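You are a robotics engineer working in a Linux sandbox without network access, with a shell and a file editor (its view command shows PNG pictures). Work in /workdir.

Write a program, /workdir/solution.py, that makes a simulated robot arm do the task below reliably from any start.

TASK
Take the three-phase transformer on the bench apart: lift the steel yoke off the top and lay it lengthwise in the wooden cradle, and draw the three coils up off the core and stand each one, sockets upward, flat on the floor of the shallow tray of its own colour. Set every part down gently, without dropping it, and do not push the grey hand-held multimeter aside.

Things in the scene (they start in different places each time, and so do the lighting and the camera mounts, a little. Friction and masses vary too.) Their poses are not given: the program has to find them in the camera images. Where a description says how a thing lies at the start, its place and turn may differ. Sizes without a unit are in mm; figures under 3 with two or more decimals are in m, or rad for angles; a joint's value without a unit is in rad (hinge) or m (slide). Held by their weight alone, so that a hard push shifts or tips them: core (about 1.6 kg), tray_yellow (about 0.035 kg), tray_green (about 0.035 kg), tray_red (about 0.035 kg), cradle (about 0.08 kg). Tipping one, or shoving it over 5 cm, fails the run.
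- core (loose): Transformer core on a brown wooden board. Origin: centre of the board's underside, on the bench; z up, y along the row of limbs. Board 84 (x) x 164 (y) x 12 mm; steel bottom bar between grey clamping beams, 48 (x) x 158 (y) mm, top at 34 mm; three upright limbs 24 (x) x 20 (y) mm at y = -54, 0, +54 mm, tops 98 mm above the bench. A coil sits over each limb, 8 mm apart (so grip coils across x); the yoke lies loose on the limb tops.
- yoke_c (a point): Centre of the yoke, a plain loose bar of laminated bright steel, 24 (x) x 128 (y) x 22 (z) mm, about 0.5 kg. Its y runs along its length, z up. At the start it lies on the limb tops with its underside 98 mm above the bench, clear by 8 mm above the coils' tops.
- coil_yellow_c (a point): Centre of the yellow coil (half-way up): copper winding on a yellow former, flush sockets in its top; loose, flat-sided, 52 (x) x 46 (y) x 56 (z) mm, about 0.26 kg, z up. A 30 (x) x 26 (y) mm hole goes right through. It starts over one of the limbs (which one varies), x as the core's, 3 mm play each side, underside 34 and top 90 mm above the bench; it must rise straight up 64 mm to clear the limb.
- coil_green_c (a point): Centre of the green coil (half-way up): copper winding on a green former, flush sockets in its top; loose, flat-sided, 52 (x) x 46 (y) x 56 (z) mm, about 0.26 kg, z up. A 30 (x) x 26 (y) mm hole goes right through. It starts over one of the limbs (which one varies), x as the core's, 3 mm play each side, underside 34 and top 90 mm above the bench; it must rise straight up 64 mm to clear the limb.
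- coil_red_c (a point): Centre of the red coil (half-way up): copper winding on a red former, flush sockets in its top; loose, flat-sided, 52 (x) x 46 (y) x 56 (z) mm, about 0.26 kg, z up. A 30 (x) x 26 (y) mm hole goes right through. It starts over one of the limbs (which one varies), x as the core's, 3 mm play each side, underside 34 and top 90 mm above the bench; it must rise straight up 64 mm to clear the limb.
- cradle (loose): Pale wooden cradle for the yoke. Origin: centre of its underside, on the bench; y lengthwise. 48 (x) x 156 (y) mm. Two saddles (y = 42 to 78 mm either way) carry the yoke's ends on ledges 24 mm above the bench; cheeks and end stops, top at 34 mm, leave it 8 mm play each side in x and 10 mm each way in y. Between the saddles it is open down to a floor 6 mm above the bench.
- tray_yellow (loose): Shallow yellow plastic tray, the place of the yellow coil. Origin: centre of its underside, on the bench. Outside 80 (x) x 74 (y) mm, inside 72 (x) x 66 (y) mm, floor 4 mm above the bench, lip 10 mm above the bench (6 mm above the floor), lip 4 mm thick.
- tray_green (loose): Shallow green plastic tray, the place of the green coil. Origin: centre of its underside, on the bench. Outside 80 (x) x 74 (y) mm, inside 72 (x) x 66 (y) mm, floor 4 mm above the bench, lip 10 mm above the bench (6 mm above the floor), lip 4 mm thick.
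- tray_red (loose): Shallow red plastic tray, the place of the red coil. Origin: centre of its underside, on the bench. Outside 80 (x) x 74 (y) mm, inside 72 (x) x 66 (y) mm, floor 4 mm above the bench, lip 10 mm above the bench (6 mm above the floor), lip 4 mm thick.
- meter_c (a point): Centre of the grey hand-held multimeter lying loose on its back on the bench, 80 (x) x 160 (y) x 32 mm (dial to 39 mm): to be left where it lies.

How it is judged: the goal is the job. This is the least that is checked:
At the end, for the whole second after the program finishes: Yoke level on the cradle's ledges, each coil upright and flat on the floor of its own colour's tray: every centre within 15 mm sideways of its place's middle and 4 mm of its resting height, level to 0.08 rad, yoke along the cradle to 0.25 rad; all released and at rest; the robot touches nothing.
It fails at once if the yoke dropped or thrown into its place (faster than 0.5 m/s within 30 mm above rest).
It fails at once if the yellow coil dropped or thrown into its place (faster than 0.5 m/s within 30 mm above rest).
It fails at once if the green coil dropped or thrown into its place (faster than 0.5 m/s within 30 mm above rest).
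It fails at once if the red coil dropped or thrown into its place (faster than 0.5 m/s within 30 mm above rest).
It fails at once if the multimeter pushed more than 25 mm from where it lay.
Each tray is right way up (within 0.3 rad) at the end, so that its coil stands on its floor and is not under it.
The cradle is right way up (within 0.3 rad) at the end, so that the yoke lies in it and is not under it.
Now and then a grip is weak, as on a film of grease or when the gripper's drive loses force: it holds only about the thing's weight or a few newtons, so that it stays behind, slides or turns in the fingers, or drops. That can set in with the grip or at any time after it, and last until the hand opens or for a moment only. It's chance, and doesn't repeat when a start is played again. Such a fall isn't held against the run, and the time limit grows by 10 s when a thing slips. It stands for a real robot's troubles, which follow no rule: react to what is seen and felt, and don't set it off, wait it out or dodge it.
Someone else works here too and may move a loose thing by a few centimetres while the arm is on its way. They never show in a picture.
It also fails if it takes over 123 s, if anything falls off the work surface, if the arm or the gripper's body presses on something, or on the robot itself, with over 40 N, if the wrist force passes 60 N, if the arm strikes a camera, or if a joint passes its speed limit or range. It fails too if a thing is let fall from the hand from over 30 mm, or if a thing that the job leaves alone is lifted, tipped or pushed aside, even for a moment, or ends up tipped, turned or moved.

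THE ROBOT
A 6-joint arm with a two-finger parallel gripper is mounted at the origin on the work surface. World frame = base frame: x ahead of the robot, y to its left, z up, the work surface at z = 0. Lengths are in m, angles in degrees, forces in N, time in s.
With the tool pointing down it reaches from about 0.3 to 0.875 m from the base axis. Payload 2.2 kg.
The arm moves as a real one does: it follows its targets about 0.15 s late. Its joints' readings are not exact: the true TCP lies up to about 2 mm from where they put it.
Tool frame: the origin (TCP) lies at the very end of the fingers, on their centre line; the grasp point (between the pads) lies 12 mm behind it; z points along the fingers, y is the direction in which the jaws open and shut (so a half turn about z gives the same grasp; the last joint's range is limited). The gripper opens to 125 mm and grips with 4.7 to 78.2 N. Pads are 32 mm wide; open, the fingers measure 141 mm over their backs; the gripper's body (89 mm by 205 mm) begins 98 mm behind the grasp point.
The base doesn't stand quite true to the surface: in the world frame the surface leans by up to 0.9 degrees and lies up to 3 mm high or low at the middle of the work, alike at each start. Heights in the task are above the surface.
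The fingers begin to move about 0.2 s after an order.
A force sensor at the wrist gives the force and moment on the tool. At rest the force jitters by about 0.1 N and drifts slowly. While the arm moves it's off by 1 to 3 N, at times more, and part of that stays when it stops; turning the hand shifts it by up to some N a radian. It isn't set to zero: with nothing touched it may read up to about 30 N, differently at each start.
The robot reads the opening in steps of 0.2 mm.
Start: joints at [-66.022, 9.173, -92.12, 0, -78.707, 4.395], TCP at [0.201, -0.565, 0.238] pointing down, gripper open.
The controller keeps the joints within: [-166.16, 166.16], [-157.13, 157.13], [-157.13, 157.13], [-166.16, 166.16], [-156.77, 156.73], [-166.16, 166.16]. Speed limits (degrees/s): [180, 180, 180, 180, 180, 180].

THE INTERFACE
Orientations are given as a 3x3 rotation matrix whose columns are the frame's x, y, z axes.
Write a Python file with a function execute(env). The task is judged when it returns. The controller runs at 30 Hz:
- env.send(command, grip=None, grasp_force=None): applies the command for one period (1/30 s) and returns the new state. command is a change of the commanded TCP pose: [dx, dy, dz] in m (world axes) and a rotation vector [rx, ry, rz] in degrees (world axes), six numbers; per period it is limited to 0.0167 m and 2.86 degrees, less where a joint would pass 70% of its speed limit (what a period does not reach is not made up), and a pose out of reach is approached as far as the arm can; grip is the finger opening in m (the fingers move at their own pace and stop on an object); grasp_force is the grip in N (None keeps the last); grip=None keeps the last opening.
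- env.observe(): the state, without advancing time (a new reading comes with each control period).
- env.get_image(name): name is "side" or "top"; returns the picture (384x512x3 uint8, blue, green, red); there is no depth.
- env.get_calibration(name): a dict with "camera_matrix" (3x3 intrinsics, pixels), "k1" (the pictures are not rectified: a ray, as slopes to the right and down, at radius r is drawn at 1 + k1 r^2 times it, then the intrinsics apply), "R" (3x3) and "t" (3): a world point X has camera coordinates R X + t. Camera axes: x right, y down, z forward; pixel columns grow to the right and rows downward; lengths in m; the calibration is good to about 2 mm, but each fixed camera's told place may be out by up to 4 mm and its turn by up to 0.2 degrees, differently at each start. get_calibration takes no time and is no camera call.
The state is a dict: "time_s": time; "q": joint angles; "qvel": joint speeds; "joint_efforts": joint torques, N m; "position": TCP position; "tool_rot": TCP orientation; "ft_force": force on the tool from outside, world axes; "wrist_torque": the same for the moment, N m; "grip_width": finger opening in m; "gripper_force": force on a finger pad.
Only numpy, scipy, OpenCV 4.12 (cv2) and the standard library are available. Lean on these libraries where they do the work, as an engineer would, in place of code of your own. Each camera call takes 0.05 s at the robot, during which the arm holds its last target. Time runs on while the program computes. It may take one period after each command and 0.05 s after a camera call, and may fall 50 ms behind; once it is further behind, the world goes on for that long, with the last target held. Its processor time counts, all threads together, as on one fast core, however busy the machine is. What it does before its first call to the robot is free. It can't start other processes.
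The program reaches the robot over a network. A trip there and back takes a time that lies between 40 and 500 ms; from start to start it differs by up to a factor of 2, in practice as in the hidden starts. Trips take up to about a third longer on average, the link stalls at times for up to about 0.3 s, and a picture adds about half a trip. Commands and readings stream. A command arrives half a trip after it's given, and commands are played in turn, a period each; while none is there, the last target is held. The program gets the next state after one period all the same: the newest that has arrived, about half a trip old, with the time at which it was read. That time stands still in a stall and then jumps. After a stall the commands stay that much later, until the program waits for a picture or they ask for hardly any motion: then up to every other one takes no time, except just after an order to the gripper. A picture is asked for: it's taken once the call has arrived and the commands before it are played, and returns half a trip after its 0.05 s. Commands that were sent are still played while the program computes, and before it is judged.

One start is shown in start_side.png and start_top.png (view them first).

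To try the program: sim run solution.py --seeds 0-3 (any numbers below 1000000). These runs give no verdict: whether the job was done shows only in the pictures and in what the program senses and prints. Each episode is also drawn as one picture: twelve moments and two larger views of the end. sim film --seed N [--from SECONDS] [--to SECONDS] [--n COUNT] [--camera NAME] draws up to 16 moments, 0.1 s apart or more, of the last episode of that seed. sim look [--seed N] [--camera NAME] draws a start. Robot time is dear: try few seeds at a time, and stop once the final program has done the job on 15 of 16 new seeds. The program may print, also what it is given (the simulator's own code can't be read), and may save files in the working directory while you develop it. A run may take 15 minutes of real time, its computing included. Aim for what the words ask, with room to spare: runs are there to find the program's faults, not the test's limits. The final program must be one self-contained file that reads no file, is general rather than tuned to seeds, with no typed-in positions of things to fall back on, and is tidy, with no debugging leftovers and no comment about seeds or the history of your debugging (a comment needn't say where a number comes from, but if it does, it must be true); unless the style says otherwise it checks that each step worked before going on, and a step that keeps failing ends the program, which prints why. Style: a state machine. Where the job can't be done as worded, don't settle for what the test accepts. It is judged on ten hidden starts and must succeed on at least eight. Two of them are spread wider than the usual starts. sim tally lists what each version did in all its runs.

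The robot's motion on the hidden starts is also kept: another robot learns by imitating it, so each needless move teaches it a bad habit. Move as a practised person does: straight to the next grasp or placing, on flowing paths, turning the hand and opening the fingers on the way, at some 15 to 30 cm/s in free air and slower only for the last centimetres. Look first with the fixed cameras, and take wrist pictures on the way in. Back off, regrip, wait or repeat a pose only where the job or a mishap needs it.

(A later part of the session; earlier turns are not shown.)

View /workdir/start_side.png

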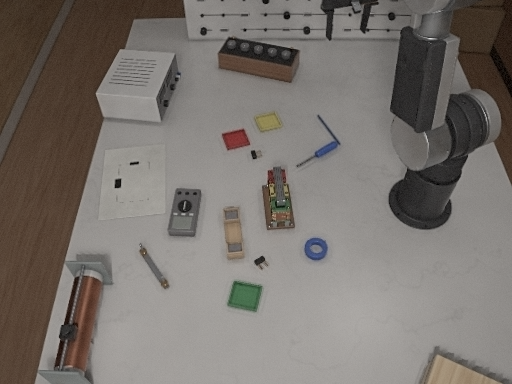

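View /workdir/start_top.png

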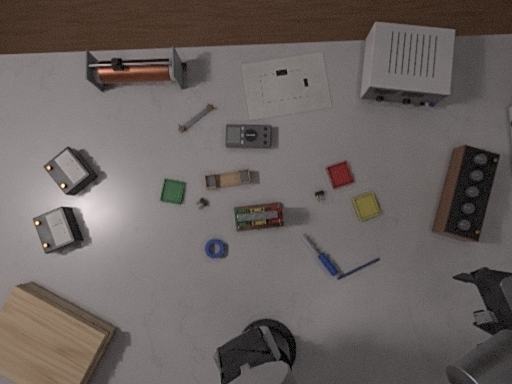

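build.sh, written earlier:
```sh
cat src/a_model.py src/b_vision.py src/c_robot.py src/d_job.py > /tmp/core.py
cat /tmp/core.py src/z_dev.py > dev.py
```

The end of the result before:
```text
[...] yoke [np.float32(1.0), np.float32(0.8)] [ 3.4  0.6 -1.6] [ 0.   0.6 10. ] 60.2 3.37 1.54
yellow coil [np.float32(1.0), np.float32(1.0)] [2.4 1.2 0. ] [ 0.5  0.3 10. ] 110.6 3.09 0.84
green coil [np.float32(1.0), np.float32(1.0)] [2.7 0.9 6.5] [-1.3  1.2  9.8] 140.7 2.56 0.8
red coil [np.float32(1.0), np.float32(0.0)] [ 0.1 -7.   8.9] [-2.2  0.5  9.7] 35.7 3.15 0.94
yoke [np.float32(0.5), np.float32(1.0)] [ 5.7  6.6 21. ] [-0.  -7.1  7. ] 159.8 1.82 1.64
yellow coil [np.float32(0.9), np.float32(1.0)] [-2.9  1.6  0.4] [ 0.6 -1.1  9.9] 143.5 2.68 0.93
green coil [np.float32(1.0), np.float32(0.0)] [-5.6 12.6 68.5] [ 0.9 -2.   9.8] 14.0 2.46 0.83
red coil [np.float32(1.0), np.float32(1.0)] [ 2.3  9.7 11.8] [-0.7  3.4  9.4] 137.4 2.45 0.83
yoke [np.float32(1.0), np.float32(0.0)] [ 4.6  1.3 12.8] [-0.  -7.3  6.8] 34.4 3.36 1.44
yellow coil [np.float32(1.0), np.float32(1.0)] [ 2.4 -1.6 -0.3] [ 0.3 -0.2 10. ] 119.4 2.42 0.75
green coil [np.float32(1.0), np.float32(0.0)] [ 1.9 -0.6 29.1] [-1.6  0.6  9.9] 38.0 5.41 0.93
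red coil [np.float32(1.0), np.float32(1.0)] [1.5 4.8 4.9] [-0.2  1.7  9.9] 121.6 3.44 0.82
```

```bash
cd /workdir; mkdir -p old; mv data/r*.pkl old/; cat > src/z_inject.py <<'E'

class Job(Job):
    def carry(self):
        r=self.robot
        if not hasattr(self,'rng'):
            self.rng=np.random.default_rng(int(abs(self.cameras['top'].K[0,0]*r.force[1]*0+self.things['core'].p[0])*1e3)); self.hit=set(); self.todo=list(self.rng.permutation(MODES))
        if self.name in self.hit or not self.todo: return super().carry()
        self.hit.add(self.name); mode=self.todo.pop(0)
        if mode=='none': return super().carry()
        if self.name=='yoke' and mode in('tumble','flip'): mode='drop'
        log('INJECT',mode)
        if mode in('tumble','flip'):
            p=self.plan.pick+(self.plan.place-self.plan.pick)*.62; p[4]=self.rng.choice([-1,1])*(.95 if mode=='tumble' else 1.0); p[2]=.07 if mode=='tumble' else .16
            if not reachable(r.pose,p): p[4]*=-1
            self.go(p,.04,.05,True); r.opening=.08; r.wait(.5); return self.drop
        n=[0]; at=int(self.rng.uniform(*{'drop':(34,58),'early':(6,18),'edge':(26,34)}[mode])); step=r.step
        def hooked(pose=None):
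            n[0]+=1
            if n[0]==at: r.opening=self.width+.004
            if n[0]==at+5: r.opening=0.0; r.step=step
            step(pose)
        r.step=hooked
        return super().carry()
E
cat > inj.sh <<'E'
sh build.sh; (cat /tmp/core.py; echo "MODES=$1"; cat src/z_inject.py src/z_dev.py) > inj.py
sim run inj.py --seeds $2 | sed 's/(forces.*limit)//' > /tmp/o.txt
E
sim run dev.py --seeds 7,12 | sed 's/(forces.*limit)//'; sh inj.sh "['drop','tumble','early','none']" 20-21; cat /tmp/o.txt
```

```text
seed 7: ran (39.84 s, 0.8 s of it while the program computed)
  peaks : {'wrist_N': 15.75, 'joint_speed': 0.35}
  printed:
    0.00 survey None
    0.27 choose None
    0.27 approach yoke
       follow core 0.87 [ 0.6 -0.2  0. ] [-0.3]
       hand 0.8 [0. 0. 0.]
    3.67 grasp yoke
       grip 0.023837 19.98429447412491 [-0.7  0.2  2.1] [ 0.5 -0.3  1.2]
    4.84 carry yoke
       follow cradle 0.62 [0.1 0.  0. ] [0.2]
       hand -0.3 [-0.7 -0.   0. ]
       sag 0.8 [0.  0.  5.9]
    7.72 set_down yoke
       touch [ 0.6 -0.3  1.2] [-0.9  1.4 -3.3]
    8.99 choose yoke
    8.99 approach green coil
       follow core 0.55 [ 0.1 -0.1  0. ] [-0.4]
       hand -0.6 [-0.6 -0.   0. ]
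    12.04 grasp green coil
       review yoke 1 [ 1.2  0.4 35. ] 4.0 True
       grip 0.052008 19.997752010822296 [ 0.6 -0.   1.3] [0.  0.1 0.1]
    13.29 carry green coil
       follow green tray 0.67 [-0.1  0.   0. ] [-0.3]
       hand -0.4 [-0.4 -0.   0. ]
       sag -3.2 [0.  0.  4.3]
    16.48 set_down green coil
       touch [1.  0.5 0.2] [-0.9  2.   3.2]
    17.87 choose green coil
    17.87 approach red coil
       follow core 0.74 [-0.2  0.1  0. ] [-0.1]
       hand 0.0 [-0.3 -0.   0. ]
    20.66 grasp red coil
       review green coil 1 [ 1.1 -0.5 32. ] 1.57 True
       grip 0.052008 19.995514154434204 [-0.2  0.3  2.6] [ 0.1 -0.1  0. ]
    21.83 carry red coil
       follow red tray 0.81 [-0.  -0.1  0. ] [0.6]
       hand -0.6 [-0.3 -0.   0. ]
       sag -1.7 [0.  0.  3.5]
    25.89 set_down red coil
       touch [ 0.4 -0.9  0.4] [-0.6  2.1  7.1]
    27.23 choose red coil
    27.23 approach yellow coil
       follow core 0.98 [-0.1  0.   0. ] [-0.3]
       hand -1.2 [-0.2 -0.   0. ]
    30.26 grasp yellow coil
       review red coil 1 [-0.7 -0.5 32. ] 1.39 True
       grip 0.052402 19.750718772411346 [-0.2  0.1  1.2] [ 0.  -0.2  0. ]
    31.44 carry yellow coil
       follow yellow tray 0.56 [0.6 0.5 0. ] [-2.7]
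       hand 0.8 [0.1 0.  0. ]
       sag -5.9 [0.  0.  7.1]
    35.92 set_down yellow coil
       touch [0.5 1.  0. ] [-2.1 -0.2  9.7]
    37.33 choose yellow coil
    37.33 inspect yellow coil
       review yellow coil 2 [ 0.1  1.1 32. ] 2.38 True
    38.42 choose yellow coil
    DONE {'yoke': 'confirmed', 'yellow coil': 'confirmed', 'green coil': 'confirmed', 'red coil': 'confirmed'}
    data/r22614563.pkl
seed 12: ran (38.68 s, 0.65 s of it while the program computed)
  peaks : {'wrist_N': 15.8, 'joint_speed': 0.28}
  printed:
    0.00 survey None
    0.24 choose None
    0.24 approach yoke
       follow core 0.98 [0.2 0.1 0. ] [0.1]
       hand -1.3 [0. 0. 0.]
    3.78 grasp yoke
       grip 0.023837 19.960016906261444 [0.2 0.  0.4] [ 0.6 -0.3  1.2]
    4.96 carry yoke
       follow cradle 0.66 [ 0.8 -0.4  0. ] [0.5]
       hand 0.9 [1.1 0.1 0. ]
       sag -0.6 [0.  0.  1.7]
    8.00 set_down yoke
       touch [ 0.7 -0.7  1. ] [0.2 1.  8.9]
    9.27 choose yoke
    9.27 approach red coil
       follow core 0.71 [ 0.2 -0.2  0. ] [0.3]
       hand -1.2 [0.7 0.  0. ]
    12.34 grasp red coil
       review yoke 1 [ 0.1  2.7 35. ] 3.97 True
       grip 0.052008 19.99532014131546 [-0.2  0.1  2.2] [ 0.  -0.1  0.1]
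    13.58 carry red coil
       follow red tray 0.75 [ 0.3 -0.1  0. ] [-0.3]
       hand 0.2 [1.  0.1 0. ]
       sag 0.4 [0.  0.  0.5]
    16.90 set_down red coil
       touch [ 0.9 -0.3  0. ] [-0.1 -0.1  7.2]
    18.27 choose red coil
    18.27 approach yellow coil
       follow core 1.0 [-0.2  0.2  0. ] [0.9]
       hand -0.7 [1.  0.1 0. ]
    20.52 grasp yellow coil
       review red coil 1 [ 0.5  1.7 32. ] 3.33 True
       grip 0.052008 19.951902329921722 [-0.9 -0.1 -2. ] [ 0. -0.  0.]
    21.70 carry yellow coil
       follow yellow tray 0.64 [-0.  -0.1  0. ] [2.4]
       hand 1.7 [1.2 0.1 0. ]
       sag -4.3 [0.  0.  5.6]
    25.35 set_down yellow coil
       touch [ 0.7  0.8 -0. ] [-3.   0.3 11.3]
    26.72 choose yellow coil
    26.72 approach green coil
       follow core 0.95 [-0.4  0.3  0. ] [0.1]
       hand 0.0 [0.7 0.  0. ]
    29.42 grasp green coil
       review yellow coil 1 [ 0.3  0.1 32. ] 2.42 True
       grip 0.052008 19.939487278461456 [-0.1  0.5  2.6] [ 0.1 -0.1 -0. ]
    30.67 carry green coil
       follow green tray 0.56 [ 0.2 -0.1  0. ] [-0.1]
       hand -0.2 [0.7 0.  0. ]
       sag -1.5 [0.  0.  2.1]
    34.78 set_down green coil
       touch [0.5 0.7 2.2] [-1.2 -0.7  4. ]
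    36.02 choose green coil
    36.02 inspect green coil
       review green coil 2 [-0.4 -0.2 32. ] 2.54 True
    37.29 choose green coil
    DONE {'yoke': 'confirmed', 'yellow coil': 'confirmed', 'green coil': 'confirmed', 'red coil': 'confirmed'}
    data/r22617317.pkl
seed 7 drawn, picture: /workdir/pics/film_23_7.png
seed 12 drawn, picture: /workdir/pics/film_23_12.png
2 run
seed 20: ran (2.01 s, 0.47 s of it while the program computed)
  peaks : {'wrist_N': 0.83, 'joint_speed': 0.0}
  printed:
    0.00 survey None
    Stopped: the cradle is not in the picture
    data/r22621715.pkl
seed 21: ran (32.63 s, 6.31 s of it while the program computed)
  peaks : {'wrist_N': 6.63, 'joint_speed': 0.27}
  printed:
    0.00 survey None
    0.21 choose None
    0.21 approach yoke
       follow core 0.98 [-0.4 -0.   0. ] [0.2]
       hand 1.7 [0. 0. 0.]
    3.88 grasp yoke
       grip 0.024034 19.9102520942688 [ 0.2 -0.2  0.6] [ 0.6 -0.2  1.2]
    5.02 carry yoke
    INJECT drop
    7.58 drop yoke
    yoke: it has slipped out of the fingers
    7.58 choose yoke
    7.58 find yoke
       found [ 605.7 -127.1   35. ] [-0.  -4.3  9. ] 701.420166015625 6.652837857197105
    yoke: it is not in its place
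    8.95 choose yoke
    8.95 approach yoke
    13.11 grasp yoke
       grip 0.000394 0.0 [-0.3 -0.2  0.1] [-0.4 -0.1 -0.6]
    yoke: no proper grip (0 mm, 0 N)
    17.41 choose yoke
    17.41 find yoke
       found [ 601.5 -124.5   21.1] [ 0.  -1.6  9.9] 707.9920043945312 7.626443051916576
    yoke: it is not in its place
    19.05 choose yoke
    19.05 approach yoke
    23.00 grasp yoke
       grip 0.000394 0.0 [ 0.   0.1 -0.2] [-0.4 -0.1 -0.7]
    yoke: no proper grip (0 mm, 0 N)
    27.77 choose yoke
    27.77 find yoke
       found [ 592.5 -116.6   21.1] [-0.  -4.1  9.1] 698.3694458007812 6.60932564539656
    yoke: it is not in its place
    Stopped: the yoke keeps failing: it is not in its place
    data/r22647732.pkl
seed 21 drawn, picture: /workdir/pics/film_25_21.png
2 run
```

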